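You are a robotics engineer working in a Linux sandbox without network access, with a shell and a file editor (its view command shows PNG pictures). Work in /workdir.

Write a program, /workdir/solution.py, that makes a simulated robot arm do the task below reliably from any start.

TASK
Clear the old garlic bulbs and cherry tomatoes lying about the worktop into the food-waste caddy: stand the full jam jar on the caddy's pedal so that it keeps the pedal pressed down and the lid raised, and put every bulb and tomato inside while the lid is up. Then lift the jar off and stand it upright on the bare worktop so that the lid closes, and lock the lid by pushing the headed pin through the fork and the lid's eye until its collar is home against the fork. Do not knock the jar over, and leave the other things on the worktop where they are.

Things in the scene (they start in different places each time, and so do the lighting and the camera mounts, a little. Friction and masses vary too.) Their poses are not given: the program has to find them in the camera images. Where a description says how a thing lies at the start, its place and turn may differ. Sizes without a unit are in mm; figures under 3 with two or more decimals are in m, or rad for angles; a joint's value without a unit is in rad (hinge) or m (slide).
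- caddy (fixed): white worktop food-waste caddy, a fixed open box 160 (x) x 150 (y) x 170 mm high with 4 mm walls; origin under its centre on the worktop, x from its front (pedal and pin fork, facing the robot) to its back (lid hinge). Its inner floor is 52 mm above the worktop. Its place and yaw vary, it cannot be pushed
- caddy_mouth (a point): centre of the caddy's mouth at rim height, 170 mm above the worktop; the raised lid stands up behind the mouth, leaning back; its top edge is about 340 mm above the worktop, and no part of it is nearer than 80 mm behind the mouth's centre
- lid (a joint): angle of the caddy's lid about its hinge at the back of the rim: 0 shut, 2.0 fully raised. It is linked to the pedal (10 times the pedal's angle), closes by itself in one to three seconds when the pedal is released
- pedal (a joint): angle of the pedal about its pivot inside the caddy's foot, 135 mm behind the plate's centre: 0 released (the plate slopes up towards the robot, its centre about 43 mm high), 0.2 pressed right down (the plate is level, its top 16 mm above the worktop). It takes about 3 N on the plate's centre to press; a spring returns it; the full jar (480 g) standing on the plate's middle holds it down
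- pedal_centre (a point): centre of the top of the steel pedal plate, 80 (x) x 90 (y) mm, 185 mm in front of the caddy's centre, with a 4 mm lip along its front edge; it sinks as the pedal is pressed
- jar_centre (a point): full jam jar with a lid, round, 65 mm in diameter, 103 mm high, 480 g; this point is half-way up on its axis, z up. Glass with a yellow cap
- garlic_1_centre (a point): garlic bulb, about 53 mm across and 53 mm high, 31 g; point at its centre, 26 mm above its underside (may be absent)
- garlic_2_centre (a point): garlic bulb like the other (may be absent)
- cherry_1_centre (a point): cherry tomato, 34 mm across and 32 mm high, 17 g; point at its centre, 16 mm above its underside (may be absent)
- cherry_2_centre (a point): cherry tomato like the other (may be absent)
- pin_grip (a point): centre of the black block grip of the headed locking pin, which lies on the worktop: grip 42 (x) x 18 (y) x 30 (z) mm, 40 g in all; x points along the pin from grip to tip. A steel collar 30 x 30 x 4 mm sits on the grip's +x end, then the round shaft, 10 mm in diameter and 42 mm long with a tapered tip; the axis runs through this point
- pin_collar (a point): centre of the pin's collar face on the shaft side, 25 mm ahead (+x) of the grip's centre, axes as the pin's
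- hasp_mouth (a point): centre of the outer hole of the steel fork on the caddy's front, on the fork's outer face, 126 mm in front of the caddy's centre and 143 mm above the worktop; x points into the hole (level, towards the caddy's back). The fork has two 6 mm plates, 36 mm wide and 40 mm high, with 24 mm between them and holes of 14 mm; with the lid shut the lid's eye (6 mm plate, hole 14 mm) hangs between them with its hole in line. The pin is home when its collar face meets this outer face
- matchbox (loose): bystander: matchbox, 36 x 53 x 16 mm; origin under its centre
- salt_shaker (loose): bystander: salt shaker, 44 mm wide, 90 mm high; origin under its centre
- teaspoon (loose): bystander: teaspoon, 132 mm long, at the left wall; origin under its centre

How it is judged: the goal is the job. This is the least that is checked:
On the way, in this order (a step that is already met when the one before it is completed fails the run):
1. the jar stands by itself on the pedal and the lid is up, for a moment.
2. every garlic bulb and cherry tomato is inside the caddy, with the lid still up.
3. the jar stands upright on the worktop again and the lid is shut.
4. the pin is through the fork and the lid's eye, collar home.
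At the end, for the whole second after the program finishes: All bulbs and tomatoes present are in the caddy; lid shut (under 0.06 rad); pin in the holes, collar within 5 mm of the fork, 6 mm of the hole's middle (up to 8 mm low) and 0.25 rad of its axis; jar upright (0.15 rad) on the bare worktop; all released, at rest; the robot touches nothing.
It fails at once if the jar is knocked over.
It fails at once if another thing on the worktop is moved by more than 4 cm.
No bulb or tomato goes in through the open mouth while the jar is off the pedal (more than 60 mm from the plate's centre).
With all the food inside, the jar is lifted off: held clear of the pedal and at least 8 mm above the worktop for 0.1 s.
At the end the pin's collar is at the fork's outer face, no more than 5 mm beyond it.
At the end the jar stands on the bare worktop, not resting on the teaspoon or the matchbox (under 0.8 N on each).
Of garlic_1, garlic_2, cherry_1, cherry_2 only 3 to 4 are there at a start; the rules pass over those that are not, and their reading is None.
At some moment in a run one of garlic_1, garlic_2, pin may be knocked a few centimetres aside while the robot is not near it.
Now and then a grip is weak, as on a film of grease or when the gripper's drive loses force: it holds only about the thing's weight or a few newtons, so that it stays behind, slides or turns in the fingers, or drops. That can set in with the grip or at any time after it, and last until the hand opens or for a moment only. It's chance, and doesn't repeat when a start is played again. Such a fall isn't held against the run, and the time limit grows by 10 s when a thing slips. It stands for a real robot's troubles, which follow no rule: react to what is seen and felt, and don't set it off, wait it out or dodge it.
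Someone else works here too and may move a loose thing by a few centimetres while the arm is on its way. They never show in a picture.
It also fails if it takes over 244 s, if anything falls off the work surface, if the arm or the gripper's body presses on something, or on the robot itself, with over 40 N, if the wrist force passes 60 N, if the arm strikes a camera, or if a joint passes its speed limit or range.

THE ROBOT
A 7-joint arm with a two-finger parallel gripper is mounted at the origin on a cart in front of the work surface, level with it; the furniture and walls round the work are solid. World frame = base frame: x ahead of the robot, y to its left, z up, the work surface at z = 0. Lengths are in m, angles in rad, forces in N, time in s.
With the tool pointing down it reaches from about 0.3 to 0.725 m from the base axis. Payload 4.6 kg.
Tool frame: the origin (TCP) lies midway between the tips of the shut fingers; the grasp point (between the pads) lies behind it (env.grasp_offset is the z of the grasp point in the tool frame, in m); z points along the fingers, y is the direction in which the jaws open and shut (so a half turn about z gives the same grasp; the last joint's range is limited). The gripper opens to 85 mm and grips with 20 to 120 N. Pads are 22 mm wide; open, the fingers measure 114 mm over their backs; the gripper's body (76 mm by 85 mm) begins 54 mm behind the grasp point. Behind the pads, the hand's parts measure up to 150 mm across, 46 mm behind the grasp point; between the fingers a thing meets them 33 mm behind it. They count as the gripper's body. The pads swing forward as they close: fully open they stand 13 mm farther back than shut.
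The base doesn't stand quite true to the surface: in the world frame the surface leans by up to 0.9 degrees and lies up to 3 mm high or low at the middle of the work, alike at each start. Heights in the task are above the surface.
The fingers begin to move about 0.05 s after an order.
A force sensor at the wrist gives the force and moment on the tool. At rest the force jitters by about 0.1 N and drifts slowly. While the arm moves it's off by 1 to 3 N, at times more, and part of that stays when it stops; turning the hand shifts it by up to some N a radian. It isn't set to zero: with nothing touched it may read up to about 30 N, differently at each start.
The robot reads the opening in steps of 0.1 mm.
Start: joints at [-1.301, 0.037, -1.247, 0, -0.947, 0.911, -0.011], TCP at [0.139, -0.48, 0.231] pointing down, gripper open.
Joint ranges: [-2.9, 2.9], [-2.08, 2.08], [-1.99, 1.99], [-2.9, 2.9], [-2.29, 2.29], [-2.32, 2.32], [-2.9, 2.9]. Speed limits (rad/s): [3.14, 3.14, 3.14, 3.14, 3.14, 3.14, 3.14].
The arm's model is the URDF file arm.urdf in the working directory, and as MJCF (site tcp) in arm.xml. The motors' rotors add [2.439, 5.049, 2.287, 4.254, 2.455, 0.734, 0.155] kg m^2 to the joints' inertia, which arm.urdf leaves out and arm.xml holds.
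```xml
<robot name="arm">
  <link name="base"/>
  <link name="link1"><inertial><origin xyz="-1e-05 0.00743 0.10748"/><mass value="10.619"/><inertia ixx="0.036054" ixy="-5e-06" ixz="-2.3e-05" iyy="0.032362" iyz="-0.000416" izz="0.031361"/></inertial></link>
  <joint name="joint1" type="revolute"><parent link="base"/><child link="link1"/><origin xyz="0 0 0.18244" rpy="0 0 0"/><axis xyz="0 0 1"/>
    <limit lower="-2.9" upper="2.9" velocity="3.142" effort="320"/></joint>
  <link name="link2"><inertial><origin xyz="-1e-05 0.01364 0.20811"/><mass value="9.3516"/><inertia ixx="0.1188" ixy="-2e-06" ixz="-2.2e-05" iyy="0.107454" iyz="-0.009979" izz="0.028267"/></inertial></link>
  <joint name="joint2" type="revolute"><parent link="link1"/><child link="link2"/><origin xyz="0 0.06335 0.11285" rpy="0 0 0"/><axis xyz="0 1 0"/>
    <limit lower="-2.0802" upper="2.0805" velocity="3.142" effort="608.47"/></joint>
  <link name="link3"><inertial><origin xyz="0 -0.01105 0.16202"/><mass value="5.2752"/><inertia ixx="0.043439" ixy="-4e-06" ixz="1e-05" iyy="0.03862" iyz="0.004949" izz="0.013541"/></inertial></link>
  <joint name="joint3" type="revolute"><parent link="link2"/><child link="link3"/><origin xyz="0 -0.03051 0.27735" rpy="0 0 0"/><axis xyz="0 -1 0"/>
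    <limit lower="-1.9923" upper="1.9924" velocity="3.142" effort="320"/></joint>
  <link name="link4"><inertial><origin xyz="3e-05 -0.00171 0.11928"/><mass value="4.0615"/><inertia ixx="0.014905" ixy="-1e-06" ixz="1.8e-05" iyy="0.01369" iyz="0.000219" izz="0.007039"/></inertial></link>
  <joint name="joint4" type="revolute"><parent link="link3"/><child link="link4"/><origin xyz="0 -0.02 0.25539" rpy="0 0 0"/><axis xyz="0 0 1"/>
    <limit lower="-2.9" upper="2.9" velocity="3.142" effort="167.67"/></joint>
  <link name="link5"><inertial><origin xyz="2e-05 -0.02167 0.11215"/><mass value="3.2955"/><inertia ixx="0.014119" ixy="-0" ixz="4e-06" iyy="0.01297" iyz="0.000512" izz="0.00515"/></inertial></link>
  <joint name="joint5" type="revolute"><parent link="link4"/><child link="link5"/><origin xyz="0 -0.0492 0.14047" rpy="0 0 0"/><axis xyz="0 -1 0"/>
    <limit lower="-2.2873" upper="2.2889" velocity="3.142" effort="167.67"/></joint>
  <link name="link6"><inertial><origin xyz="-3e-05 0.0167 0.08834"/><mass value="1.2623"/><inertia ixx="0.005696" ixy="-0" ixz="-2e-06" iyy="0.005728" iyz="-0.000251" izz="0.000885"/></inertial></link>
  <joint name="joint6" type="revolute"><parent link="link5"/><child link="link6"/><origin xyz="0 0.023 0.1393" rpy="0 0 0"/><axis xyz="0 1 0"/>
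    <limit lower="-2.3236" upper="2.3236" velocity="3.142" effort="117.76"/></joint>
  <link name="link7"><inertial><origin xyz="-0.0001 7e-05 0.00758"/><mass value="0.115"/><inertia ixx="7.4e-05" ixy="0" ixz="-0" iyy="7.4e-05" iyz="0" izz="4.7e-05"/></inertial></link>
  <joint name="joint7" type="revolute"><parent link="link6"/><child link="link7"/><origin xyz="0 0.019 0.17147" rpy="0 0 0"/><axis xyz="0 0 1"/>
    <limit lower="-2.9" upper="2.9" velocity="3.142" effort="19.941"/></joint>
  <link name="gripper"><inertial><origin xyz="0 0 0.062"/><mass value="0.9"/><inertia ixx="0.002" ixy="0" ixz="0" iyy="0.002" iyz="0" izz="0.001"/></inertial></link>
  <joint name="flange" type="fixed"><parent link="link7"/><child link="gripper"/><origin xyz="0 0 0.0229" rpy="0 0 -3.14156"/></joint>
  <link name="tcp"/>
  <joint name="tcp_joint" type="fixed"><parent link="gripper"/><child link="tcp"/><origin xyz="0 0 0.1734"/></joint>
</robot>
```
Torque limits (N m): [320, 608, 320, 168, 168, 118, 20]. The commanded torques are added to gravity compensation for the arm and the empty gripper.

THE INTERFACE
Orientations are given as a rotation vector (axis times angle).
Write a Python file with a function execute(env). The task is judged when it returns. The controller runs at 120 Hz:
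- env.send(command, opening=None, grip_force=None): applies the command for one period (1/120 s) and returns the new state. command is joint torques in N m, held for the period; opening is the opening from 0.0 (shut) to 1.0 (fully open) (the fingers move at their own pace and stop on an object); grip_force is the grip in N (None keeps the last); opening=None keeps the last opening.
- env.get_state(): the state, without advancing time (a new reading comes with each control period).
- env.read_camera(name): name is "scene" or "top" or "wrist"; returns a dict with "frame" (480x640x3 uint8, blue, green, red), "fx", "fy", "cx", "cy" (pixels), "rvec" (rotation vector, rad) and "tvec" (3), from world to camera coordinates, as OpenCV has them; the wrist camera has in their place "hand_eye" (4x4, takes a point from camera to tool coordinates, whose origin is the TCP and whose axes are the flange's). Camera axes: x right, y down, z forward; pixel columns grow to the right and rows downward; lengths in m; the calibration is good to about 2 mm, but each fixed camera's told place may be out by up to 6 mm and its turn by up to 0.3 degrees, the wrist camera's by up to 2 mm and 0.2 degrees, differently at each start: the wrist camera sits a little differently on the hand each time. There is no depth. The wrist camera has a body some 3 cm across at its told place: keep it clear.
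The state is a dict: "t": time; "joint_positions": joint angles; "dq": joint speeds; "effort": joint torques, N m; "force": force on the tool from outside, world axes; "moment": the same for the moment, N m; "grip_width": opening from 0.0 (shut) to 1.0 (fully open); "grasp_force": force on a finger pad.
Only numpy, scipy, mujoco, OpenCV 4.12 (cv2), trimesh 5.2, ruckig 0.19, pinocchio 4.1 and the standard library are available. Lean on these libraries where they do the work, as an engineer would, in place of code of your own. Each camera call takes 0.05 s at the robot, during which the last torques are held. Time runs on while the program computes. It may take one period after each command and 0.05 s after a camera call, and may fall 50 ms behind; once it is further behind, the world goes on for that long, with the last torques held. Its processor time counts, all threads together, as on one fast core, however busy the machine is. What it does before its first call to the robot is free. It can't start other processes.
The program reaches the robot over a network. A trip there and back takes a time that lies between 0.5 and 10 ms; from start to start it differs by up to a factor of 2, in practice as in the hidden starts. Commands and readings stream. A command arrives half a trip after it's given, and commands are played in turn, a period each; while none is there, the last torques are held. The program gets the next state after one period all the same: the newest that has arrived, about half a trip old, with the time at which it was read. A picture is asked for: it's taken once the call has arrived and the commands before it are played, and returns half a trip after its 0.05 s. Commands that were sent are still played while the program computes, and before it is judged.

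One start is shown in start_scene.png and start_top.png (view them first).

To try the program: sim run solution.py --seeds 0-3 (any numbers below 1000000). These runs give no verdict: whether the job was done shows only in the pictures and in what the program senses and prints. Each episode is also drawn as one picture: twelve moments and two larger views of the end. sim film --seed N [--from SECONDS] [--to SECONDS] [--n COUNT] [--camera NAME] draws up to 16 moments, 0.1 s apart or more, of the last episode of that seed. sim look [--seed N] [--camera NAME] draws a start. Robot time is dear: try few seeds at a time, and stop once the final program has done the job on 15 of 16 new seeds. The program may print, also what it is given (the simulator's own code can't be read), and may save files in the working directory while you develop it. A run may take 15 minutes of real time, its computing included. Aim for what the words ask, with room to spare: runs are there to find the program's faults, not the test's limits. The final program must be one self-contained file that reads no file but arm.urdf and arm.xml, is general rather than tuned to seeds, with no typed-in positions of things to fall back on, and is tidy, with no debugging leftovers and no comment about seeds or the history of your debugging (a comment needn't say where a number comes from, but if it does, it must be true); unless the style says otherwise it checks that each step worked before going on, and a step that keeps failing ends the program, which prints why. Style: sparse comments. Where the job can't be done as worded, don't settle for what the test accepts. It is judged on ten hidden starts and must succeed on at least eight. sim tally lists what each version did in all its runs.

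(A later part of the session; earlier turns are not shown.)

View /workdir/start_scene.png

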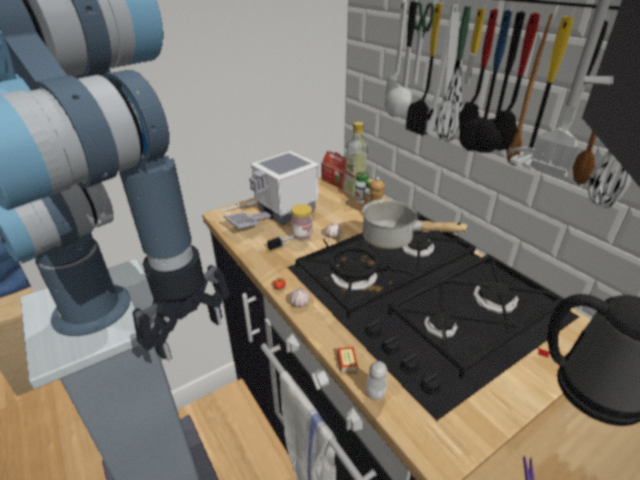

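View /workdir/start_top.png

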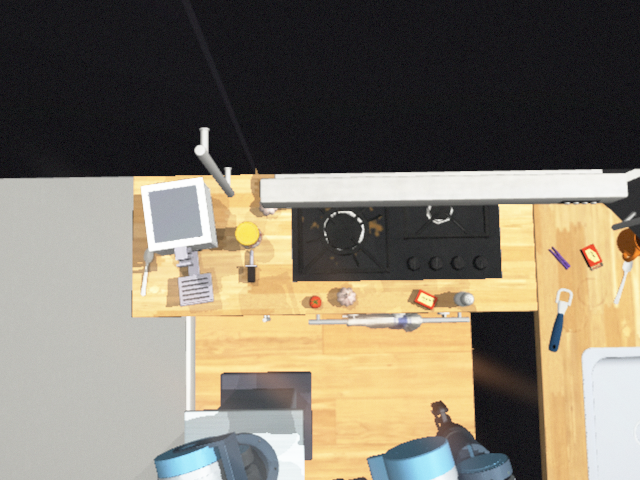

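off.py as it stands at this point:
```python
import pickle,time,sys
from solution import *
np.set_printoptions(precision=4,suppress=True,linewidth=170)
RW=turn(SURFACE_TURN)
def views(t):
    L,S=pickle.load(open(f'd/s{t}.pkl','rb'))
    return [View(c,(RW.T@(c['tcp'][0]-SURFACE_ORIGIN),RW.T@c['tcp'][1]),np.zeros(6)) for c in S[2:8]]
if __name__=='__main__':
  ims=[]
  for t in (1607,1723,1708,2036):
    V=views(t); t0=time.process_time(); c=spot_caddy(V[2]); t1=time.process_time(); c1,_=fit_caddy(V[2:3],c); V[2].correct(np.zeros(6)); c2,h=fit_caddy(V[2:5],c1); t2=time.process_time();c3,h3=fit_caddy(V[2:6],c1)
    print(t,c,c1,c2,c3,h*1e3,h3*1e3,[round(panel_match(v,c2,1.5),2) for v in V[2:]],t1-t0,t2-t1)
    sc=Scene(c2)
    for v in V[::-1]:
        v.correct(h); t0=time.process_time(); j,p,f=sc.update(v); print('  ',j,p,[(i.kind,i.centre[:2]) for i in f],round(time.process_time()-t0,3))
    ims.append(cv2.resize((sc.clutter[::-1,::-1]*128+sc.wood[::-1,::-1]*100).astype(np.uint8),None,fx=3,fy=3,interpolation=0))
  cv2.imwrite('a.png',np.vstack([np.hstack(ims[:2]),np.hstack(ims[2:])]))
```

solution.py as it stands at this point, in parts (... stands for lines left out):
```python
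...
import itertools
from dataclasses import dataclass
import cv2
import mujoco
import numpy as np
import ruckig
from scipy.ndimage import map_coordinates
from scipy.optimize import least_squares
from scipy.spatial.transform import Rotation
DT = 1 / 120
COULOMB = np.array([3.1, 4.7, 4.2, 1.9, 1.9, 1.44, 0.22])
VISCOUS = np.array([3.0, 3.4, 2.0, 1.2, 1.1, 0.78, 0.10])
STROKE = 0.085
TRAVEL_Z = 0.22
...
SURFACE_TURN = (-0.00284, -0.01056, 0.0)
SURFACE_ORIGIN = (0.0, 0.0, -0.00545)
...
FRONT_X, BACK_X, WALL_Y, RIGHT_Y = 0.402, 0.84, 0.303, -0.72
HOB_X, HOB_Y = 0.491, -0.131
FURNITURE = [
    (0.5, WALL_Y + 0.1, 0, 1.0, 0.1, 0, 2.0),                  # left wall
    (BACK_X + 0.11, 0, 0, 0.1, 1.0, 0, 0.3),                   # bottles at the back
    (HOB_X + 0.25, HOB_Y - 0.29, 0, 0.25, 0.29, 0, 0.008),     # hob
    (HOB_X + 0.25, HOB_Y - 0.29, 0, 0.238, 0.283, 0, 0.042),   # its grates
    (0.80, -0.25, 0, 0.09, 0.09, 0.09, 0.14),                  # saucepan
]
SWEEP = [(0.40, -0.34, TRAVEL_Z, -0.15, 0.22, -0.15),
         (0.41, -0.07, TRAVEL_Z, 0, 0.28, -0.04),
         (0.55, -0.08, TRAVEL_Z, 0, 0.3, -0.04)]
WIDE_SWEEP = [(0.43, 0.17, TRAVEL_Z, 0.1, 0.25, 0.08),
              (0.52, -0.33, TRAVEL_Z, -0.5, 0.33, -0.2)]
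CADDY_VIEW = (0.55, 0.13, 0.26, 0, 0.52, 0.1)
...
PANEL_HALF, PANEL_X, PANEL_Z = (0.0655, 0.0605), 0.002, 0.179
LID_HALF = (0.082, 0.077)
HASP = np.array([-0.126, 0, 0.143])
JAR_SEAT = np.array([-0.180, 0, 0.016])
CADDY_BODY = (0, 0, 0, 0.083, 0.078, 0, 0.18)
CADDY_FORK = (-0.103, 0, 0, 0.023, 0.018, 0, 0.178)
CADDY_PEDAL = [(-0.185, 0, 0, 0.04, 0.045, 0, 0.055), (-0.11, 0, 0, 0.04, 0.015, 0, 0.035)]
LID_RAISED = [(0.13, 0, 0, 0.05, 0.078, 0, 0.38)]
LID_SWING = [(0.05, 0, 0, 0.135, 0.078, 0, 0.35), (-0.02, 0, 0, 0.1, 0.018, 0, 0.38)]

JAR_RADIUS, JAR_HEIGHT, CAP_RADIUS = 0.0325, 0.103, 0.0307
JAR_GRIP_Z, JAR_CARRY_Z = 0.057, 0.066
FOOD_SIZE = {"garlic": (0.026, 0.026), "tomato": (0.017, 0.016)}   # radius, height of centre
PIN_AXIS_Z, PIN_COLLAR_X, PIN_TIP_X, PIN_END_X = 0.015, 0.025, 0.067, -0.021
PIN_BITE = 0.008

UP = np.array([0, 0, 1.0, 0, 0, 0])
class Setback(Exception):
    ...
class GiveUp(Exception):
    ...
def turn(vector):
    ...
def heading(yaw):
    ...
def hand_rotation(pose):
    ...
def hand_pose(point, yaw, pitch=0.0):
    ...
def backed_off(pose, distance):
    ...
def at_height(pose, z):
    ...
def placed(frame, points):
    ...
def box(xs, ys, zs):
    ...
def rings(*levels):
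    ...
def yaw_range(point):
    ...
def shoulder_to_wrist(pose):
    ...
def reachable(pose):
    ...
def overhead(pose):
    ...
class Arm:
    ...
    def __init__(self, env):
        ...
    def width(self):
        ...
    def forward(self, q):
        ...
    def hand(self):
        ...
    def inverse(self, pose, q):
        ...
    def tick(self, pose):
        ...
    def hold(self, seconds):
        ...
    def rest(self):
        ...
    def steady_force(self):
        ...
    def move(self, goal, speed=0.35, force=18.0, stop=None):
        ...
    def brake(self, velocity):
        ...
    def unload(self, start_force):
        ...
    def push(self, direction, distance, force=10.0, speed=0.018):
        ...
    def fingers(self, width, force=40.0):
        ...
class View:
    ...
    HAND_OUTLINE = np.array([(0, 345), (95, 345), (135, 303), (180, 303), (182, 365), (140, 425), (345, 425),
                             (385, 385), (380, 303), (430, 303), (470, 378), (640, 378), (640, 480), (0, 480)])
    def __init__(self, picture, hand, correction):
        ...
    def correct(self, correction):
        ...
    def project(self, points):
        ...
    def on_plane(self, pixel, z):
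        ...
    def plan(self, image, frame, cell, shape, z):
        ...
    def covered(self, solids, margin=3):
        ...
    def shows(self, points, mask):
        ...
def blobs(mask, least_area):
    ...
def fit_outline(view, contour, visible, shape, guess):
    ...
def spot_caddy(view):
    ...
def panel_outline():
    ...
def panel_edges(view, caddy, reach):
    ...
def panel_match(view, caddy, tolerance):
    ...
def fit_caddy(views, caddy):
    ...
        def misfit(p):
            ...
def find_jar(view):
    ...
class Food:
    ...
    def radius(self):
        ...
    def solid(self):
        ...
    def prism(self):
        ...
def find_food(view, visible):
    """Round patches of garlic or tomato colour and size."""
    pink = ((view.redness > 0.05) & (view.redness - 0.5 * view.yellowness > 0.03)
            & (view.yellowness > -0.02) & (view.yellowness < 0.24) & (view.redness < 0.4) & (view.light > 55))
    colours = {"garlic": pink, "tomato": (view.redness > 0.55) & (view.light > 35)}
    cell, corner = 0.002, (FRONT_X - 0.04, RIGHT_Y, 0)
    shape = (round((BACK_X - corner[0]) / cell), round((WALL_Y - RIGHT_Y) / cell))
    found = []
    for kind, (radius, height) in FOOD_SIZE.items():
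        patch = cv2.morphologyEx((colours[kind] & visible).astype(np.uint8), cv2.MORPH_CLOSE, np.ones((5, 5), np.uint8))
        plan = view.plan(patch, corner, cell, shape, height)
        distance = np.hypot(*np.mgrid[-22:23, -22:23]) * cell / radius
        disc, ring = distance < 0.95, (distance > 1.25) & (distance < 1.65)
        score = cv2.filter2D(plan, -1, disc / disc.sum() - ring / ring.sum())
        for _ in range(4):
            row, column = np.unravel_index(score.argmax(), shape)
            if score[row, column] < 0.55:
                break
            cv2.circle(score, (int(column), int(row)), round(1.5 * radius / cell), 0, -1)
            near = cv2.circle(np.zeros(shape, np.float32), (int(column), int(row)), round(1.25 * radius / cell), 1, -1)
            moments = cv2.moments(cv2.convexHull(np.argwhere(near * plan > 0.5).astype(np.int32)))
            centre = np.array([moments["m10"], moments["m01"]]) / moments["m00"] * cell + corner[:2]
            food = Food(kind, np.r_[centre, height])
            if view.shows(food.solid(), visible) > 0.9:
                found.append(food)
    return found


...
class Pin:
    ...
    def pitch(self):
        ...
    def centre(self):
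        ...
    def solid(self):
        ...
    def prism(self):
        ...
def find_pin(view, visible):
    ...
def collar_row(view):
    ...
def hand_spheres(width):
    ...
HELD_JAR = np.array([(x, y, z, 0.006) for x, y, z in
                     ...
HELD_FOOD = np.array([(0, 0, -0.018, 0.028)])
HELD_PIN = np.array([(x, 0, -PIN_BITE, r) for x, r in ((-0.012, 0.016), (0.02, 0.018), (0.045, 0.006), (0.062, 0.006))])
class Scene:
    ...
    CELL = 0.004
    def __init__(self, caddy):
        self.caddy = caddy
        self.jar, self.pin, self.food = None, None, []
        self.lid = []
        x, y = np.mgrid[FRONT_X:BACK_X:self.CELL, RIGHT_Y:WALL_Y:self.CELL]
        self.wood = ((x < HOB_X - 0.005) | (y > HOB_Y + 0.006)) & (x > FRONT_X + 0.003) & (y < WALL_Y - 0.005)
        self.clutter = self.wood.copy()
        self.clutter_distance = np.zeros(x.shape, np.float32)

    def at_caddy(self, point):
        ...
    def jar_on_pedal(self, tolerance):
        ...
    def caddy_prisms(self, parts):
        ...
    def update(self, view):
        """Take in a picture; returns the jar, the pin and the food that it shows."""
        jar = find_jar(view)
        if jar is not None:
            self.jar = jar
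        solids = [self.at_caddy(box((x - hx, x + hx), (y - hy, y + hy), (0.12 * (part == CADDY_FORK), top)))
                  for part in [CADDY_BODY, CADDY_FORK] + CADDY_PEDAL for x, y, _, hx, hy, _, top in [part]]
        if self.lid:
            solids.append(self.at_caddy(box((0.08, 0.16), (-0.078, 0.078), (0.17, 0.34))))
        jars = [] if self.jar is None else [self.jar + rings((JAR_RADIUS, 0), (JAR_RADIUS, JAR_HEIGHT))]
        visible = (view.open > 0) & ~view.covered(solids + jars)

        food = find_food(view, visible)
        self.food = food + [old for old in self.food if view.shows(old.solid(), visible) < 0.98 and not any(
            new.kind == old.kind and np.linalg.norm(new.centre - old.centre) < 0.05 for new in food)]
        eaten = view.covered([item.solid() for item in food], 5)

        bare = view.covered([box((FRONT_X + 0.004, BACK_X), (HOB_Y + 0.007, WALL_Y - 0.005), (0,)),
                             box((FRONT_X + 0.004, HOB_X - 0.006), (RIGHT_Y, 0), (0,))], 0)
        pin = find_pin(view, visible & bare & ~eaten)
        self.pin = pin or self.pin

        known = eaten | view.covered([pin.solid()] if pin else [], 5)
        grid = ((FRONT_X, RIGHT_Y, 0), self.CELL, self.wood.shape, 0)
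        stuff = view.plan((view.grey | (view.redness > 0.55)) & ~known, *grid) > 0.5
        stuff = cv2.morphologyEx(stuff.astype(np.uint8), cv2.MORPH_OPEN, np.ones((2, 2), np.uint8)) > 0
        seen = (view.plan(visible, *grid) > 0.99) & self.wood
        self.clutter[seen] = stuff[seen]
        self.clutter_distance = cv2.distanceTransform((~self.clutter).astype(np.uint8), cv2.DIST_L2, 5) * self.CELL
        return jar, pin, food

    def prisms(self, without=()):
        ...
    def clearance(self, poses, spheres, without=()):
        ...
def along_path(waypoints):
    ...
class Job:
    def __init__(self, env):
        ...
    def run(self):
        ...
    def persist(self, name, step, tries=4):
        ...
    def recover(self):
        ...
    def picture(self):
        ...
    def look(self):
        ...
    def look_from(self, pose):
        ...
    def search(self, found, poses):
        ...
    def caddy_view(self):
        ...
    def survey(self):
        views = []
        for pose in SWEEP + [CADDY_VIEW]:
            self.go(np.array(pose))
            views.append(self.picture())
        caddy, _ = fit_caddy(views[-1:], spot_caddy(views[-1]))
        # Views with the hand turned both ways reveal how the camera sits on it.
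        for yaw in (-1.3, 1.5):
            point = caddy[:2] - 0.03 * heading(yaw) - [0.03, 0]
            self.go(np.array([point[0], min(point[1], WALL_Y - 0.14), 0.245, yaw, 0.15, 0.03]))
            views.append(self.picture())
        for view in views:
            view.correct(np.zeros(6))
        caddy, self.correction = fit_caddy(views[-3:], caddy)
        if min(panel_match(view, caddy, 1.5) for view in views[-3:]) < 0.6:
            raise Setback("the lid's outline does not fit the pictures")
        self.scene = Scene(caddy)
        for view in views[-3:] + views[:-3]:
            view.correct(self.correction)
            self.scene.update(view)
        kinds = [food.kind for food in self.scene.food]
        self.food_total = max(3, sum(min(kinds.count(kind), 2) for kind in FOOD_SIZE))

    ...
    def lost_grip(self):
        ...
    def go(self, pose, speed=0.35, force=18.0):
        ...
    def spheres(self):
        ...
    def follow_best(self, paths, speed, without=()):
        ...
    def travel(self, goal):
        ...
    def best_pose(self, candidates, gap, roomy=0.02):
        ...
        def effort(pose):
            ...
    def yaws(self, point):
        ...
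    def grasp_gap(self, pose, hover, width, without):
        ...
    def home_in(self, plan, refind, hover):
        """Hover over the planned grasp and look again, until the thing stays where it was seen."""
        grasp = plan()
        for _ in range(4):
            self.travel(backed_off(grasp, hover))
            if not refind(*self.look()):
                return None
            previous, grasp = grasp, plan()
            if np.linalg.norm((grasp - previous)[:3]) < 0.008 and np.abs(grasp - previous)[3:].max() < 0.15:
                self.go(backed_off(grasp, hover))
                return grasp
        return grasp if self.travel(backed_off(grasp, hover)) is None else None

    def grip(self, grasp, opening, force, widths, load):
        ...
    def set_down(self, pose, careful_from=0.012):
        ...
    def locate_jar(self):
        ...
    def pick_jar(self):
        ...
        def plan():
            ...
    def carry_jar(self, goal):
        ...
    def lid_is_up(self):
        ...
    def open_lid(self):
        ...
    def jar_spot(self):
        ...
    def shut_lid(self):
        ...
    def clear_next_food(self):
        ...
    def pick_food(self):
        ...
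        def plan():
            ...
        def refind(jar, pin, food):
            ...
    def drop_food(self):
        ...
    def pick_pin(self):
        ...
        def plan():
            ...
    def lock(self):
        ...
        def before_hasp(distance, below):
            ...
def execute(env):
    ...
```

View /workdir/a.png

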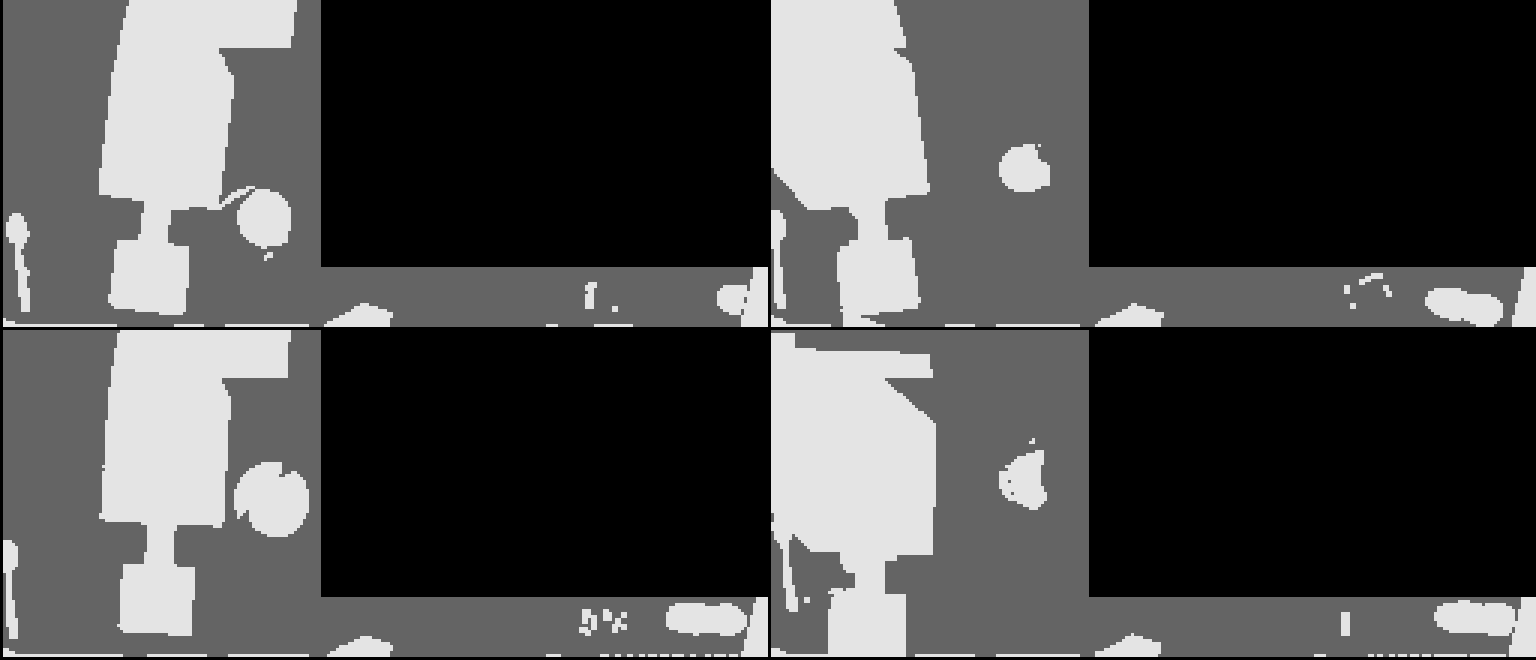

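```bash
cd /workdir; python - <<'E'
s=open('solution.py').read()
def R(a,b):
    global s
    assert s.count(a)==1,(a,s.count(a)); s=s.replace(a,b)
R("0.103, 0.0307","0.103, 0.031")
R("""            if view.shows(food.solid(), visible) > 0.9:
                found.append(food)
    return found
""","""            if centre[0] > FRONT_X and view.shows(food.solid(), visible) > 0.9 and not hob_glare(view, food):
                found.append(food)
    return found


def hob_glare(view, food):
    \"\"\"Haze tints the black hob like garlic, but a real bulb there outshines its surroundings.\"\"\"
    if food.kind != "garlic" or food.centre[0] < HOB_X - 0.01 or food.centre[1] > HOB_Y + 0.01:
        return False
    inner, outer = (np.median(map_coordinates(view.light, view.project(food.centre + rings((r, 0))).T[::-1], order=0))
                    for r in (0.013, 0.038))
    return inner < 1.45 * outer
""")
R("(x > FRONT_X + 0.003)","(x > FRONT_X + 0.009)")
R("""        stuff = view.plan((view.grey | (view.redness > 0.55)) & ~known, *grid) > 0.5
""","""        red = cv2.dilate((view.redness > 0.55).astype(np.uint8), np.ones((5, 5), np.uint8)) > 0
        stuff = view.plan((view.grey | red) & ~known, *grid) > 0.5
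""")
R("""        return grasp if self.travel(backed_off(grasp, hover)) is None else None
""","""        raise Setback("it does not stay in one place")
""")
R("fit_caddy(views[-3:], caddy)","fit_caddy(views[-4:], caddy)")
open('solution.py','w').write(s)
E
cat > devtail.py <<'E'

# ---- dev recorder
import pickle as _pk, time as _tm, traceback as _tb
np.set_printoptions(precision=4,suppress=True,linewidth=170)
_LOG,_PICS,_EV=[],[],[]
def _wrap(cls,name,after=None):
    f=getattr(cls,name)
    def g(self,*a,**k):
        r=f(self,*a,**k); after(self,r,*a); return r
    setattr(cls,name,g)
def _t(): return _LOG[-1][0] if _LOG else 0
def _ev(*a): _EV.append('%.1f '%_t()+' '.join(str(x) for x in a))
_wrap(Arm,'tick',lambda s,r,*a:_LOG.append(np.r_[s.state['t'],s.pose,s.q,s.state['joint_positions'],s.state['force'],s.width,s.state['grasp_force'],s.state['moment']]))
_wrap(Job,'picture',lambda s,v:_PICS.append(dict(t=_t(),frame=v.frame,hand=v.hand,hand_eye=v.hand_eye,fx=v.focal[0],fy=v.focal[1],cx=v.centre[0],cy=v.centre[1],corr=s.correction,caddy=s.scene and s.scene.caddy)))
_wrap(Scene,'update',lambda s,r,v:_ev('pic',len(_PICS)-1,'jar',r[0],'pin',r[1] and (r[1].frame,r[1].on_side),[(f.kind[0],f.centre[:2].round(3).tolist()) for f in r[2]]))
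_wrap(Job,'survey',lambda s,r:_ev('CADDY',s.scene.caddy,s.correction*1e3,s.food_total))
_wrap(Job,'grip',lambda s,r,g,*a:_ev('GRIP',g,'w %.1f'%(s.arm.width*1e3)))
_wrap(Job,'set_down',lambda s,r,g,*a:_ev('SET',g,'dz %.1f'%((s.arm.hand()[0][2]-g[2])*1e3)))
_pu=Arm.push
def _push(s,d,*a,**k):
    p=s.hand()[0]; r=_pu(s,d,*a,**k); m=s.hand()[0]-p; _ev('PUSH',r,'along %.1f side %.1f up %.1f'%(m@d*1e3,np.cross(d,m)[2]*1e3,m[2]*1e3)); return r
Arm.push=_push
_pm=panel_match
def panel_match(*a):
    r=_pm(*a); _ev('panel',len(_PICS)-1,round(r,2)); return r
_cr=collar_row
def collar_row(v):
    r=_cr(v); _ev('collar',len(_PICS)-1,r); return r
_ex=execute
def execute(env):
    tag='%.0f'%abs(env.read_camera('top')['tvec'][0]*1e5)
    try: _ex(env)
    except Exception: print(_tb.format_exc())
    finally:
        print('tag',tag); _pk.dump((np.array(_LOG),_PICS),open(f'd/r{tag}.pkl','wb')); open(f'd/r{tag}.txt','w').write('\n'.join(_EV)+'\n')
E
cat > dev.sh <<'E'
cat solution.py devtail.py > dev.py; sim run dev.py --seeds $1
E
cat > v.py <<'E'
import pickle,cv2,sys,numpy as np
L,S=pickle.load(open(f'd/r{sys.argv[1]}.pkl','rb'))
idx=[int(a) for a in sys.argv[2:]] or range(len(S)); n=3 if len(idx)<=9 else 6; im=[]
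for i in idx:
    f=S[i]['frame'].copy(); f=f if n==3 else cv2.resize(f,(320,240),interpolation=cv2.INTER_AREA); cv2.putText(f,'%d %.1f'%(i,S[i]['t']),(3,15),0,.55,(0,255,0),2); im.append(f)
while len(im)%n: im.append(im[0]*0)
cv2.imwrite('a.png',np.vstack([np.hstack(im[i:i+n]) for i in range(0,len(im),n)]))
E
python off.py | grep -c garlic; sh dev.sh 2; cat d/r*.txt
```

```text
7
seed 2: ran (132.52 s, 0.73 s of it while the program computed)
  peaks (forces smoothed over 0.04 s; joint_speed as a share of its limit): {'wrist_N': 16.0, 'joint_speed': 0.63}; upsets: ['jam_jar was moved 19 mm at 13.0 s', 'pin knocked at 50.5 s']
  printed:
    106.1 s, locking the lid: the pin is not where it was
    112.0 s, locking the lid: the pin is not where it was
    117.8 s, locking the lid: the pin is not where it was
    123.6 s, locking the lid: the pin is not where it was
    129.4 s, locking the lid: the pin is not where it was
    Stopped at locking the lid: the pin is not where it was (5 tries)
    tag 16068
seed 2 drawn, picture: /workdir/pics/film_7_2.png
1 run
10.7 panel 5 1.0
10.7 panel 5 0.99
10.7 panel 5 1.0
10.7 pic 5 jar [ 0.548  -0.0502 -0.0001] pin None []
10.7 pic 5 jar [ 0.548  -0.05   -0.0009] pin None []
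10.7 pic 5 jar [ 0.5458 -0.0588 -0.0121] pin None []
10.7 pic 5 jar None pin None [('g', [0.451, -0.17]), ('g', [0.449, -0.379]), ('t', [0.451, -0.273])]
10.7 pic 5 jar [ 0.5478 -0.0497  0.0007] pin (array([ 0.4428, -0.031 , -0.4391]), False) [('g', [0.451, -0.167]), ('t', [0.451, -0.273])]
10.7 pic 5 jar [ 0.5486 -0.05    0.0017] pin (array([ 0.4445, -0.0316, -0.4408]), False) [('t', [0.659, -0.054])]
10.7 CADDY [ 0.6567  0.0806 -0.1218] [ 2.3226  0.0217  1.0819 -5.4198 -2.3748 -1.6142] 4
13.7 pic 6 jar [ 0.566  -0.0583  0.001 ] pin None [('t', [0.66, -0.053])]
17.7 pic 7 jar [ 0.5652 -0.0598  0.0014] pin None [('g', [0.453, -0.168]), ('t', [0.66, -0.054])]
20.1 GRIP [ 0.5652 -0.0598  0.057  -1.1904  0.     -0.    ] w 60.8
26.3 SET [ 0.478   0.1024  0.073  -0.6789  0.     -0.    ] dz 0.6
27.4 pic 8 jar [0.4792 0.1025 0.0168] pin (array([ 0.4435, -0.031 , -0.4429]), False) []
29.9 pic 9 jar [0.4784 0.103  0.0161] pin (array([ 0.4427, -0.0309, -0.4562]), False) [('t', [0.658, -0.054])]
29.9 panel 9 0.0
33.5 pic 10 jar None pin None [('t', [0.66, -0.054])]
36.2 GRIP [ 0.6592 -0.0524  0.0062 -1.1689 -0.0782  0.1841] w 29.4
40.6 panel 11 0.01
46.1 pic 13 jar None pin (array([ 0.4418, -0.031 , -0.4255]), False) [('g', [0.453, -0.169]), ('t', [0.451, -0.273])]
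48.7 GRIP [ 0.4531 -0.1688  0.008  -0.2559  0.     -0.    ] w 50.6
52.5 panel 14 0.08
58.2 pic 16 jar None pin None [('g', [0.452, -0.379]), ('t', [0.451, -0.273])]
60.8 GRIP [ 0.4509 -0.273   0.004  -0.2559  0.     -0.    ] w 30.5
64.9 panel 17 0.04
71.0 pic 19 jar None pin None [('g', [0.452, -0.381])]
73.7 GRIP [ 0.4515 -0.381   0.008  -0.2559  0.     -0.    ] w 49.6
78.1 panel 20 0.06
82.2 pic 22 jar None pin None []
83.8 pic 23 jar [0.4788 0.1043 0.0145] pin (array([ 0.4107,  0.0084, -0.1167]), False) []
85.7 pic 24 jar None pin None []
90.4 pic 25 jar [0.4792 0.1025 0.0166] pin None []
92.9 GRIP [ 0.4792  0.1025  0.073  -0.6754  0.     -0.    ] w 60.8
98.9 SET [ 0.537  -0.061   0.057  -1.2009  0.     -0.    ] dz 3.8
99.9 pic 26 jar [ 0.5377 -0.0626  0.0012] pin None []
103.3 panel 27 1.0
106.1 pic 28 jar None pin None []
109.3 pic 29 jar [ 0.5369 -0.0614  0.0008] pin (array([ 0.4106,  0.0085, -0.1191]), False) []
111.9 pic 30 jar None pin None []
115.2 pic 31 jar [ 0.5369 -0.0614  0.0008] pin (array([ 0.4106,  0.0085, -0.1191]), False) []
117.7 pic 32 jar None pin None []
121.0 pic 33 jar [ 0.5369 -0.0614  0.0008] pin (array([ 0.4107,  0.0085, -0.1191]), False) []
123.6 pic 34 jar None pin None []
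126.8 pic 35 jar [ 0.537  -0.0614  0.0007] pin (array([ 0.4106,  0.0085, -0.1191]), False) []
129.4 pic 36 jar None pin None []
```

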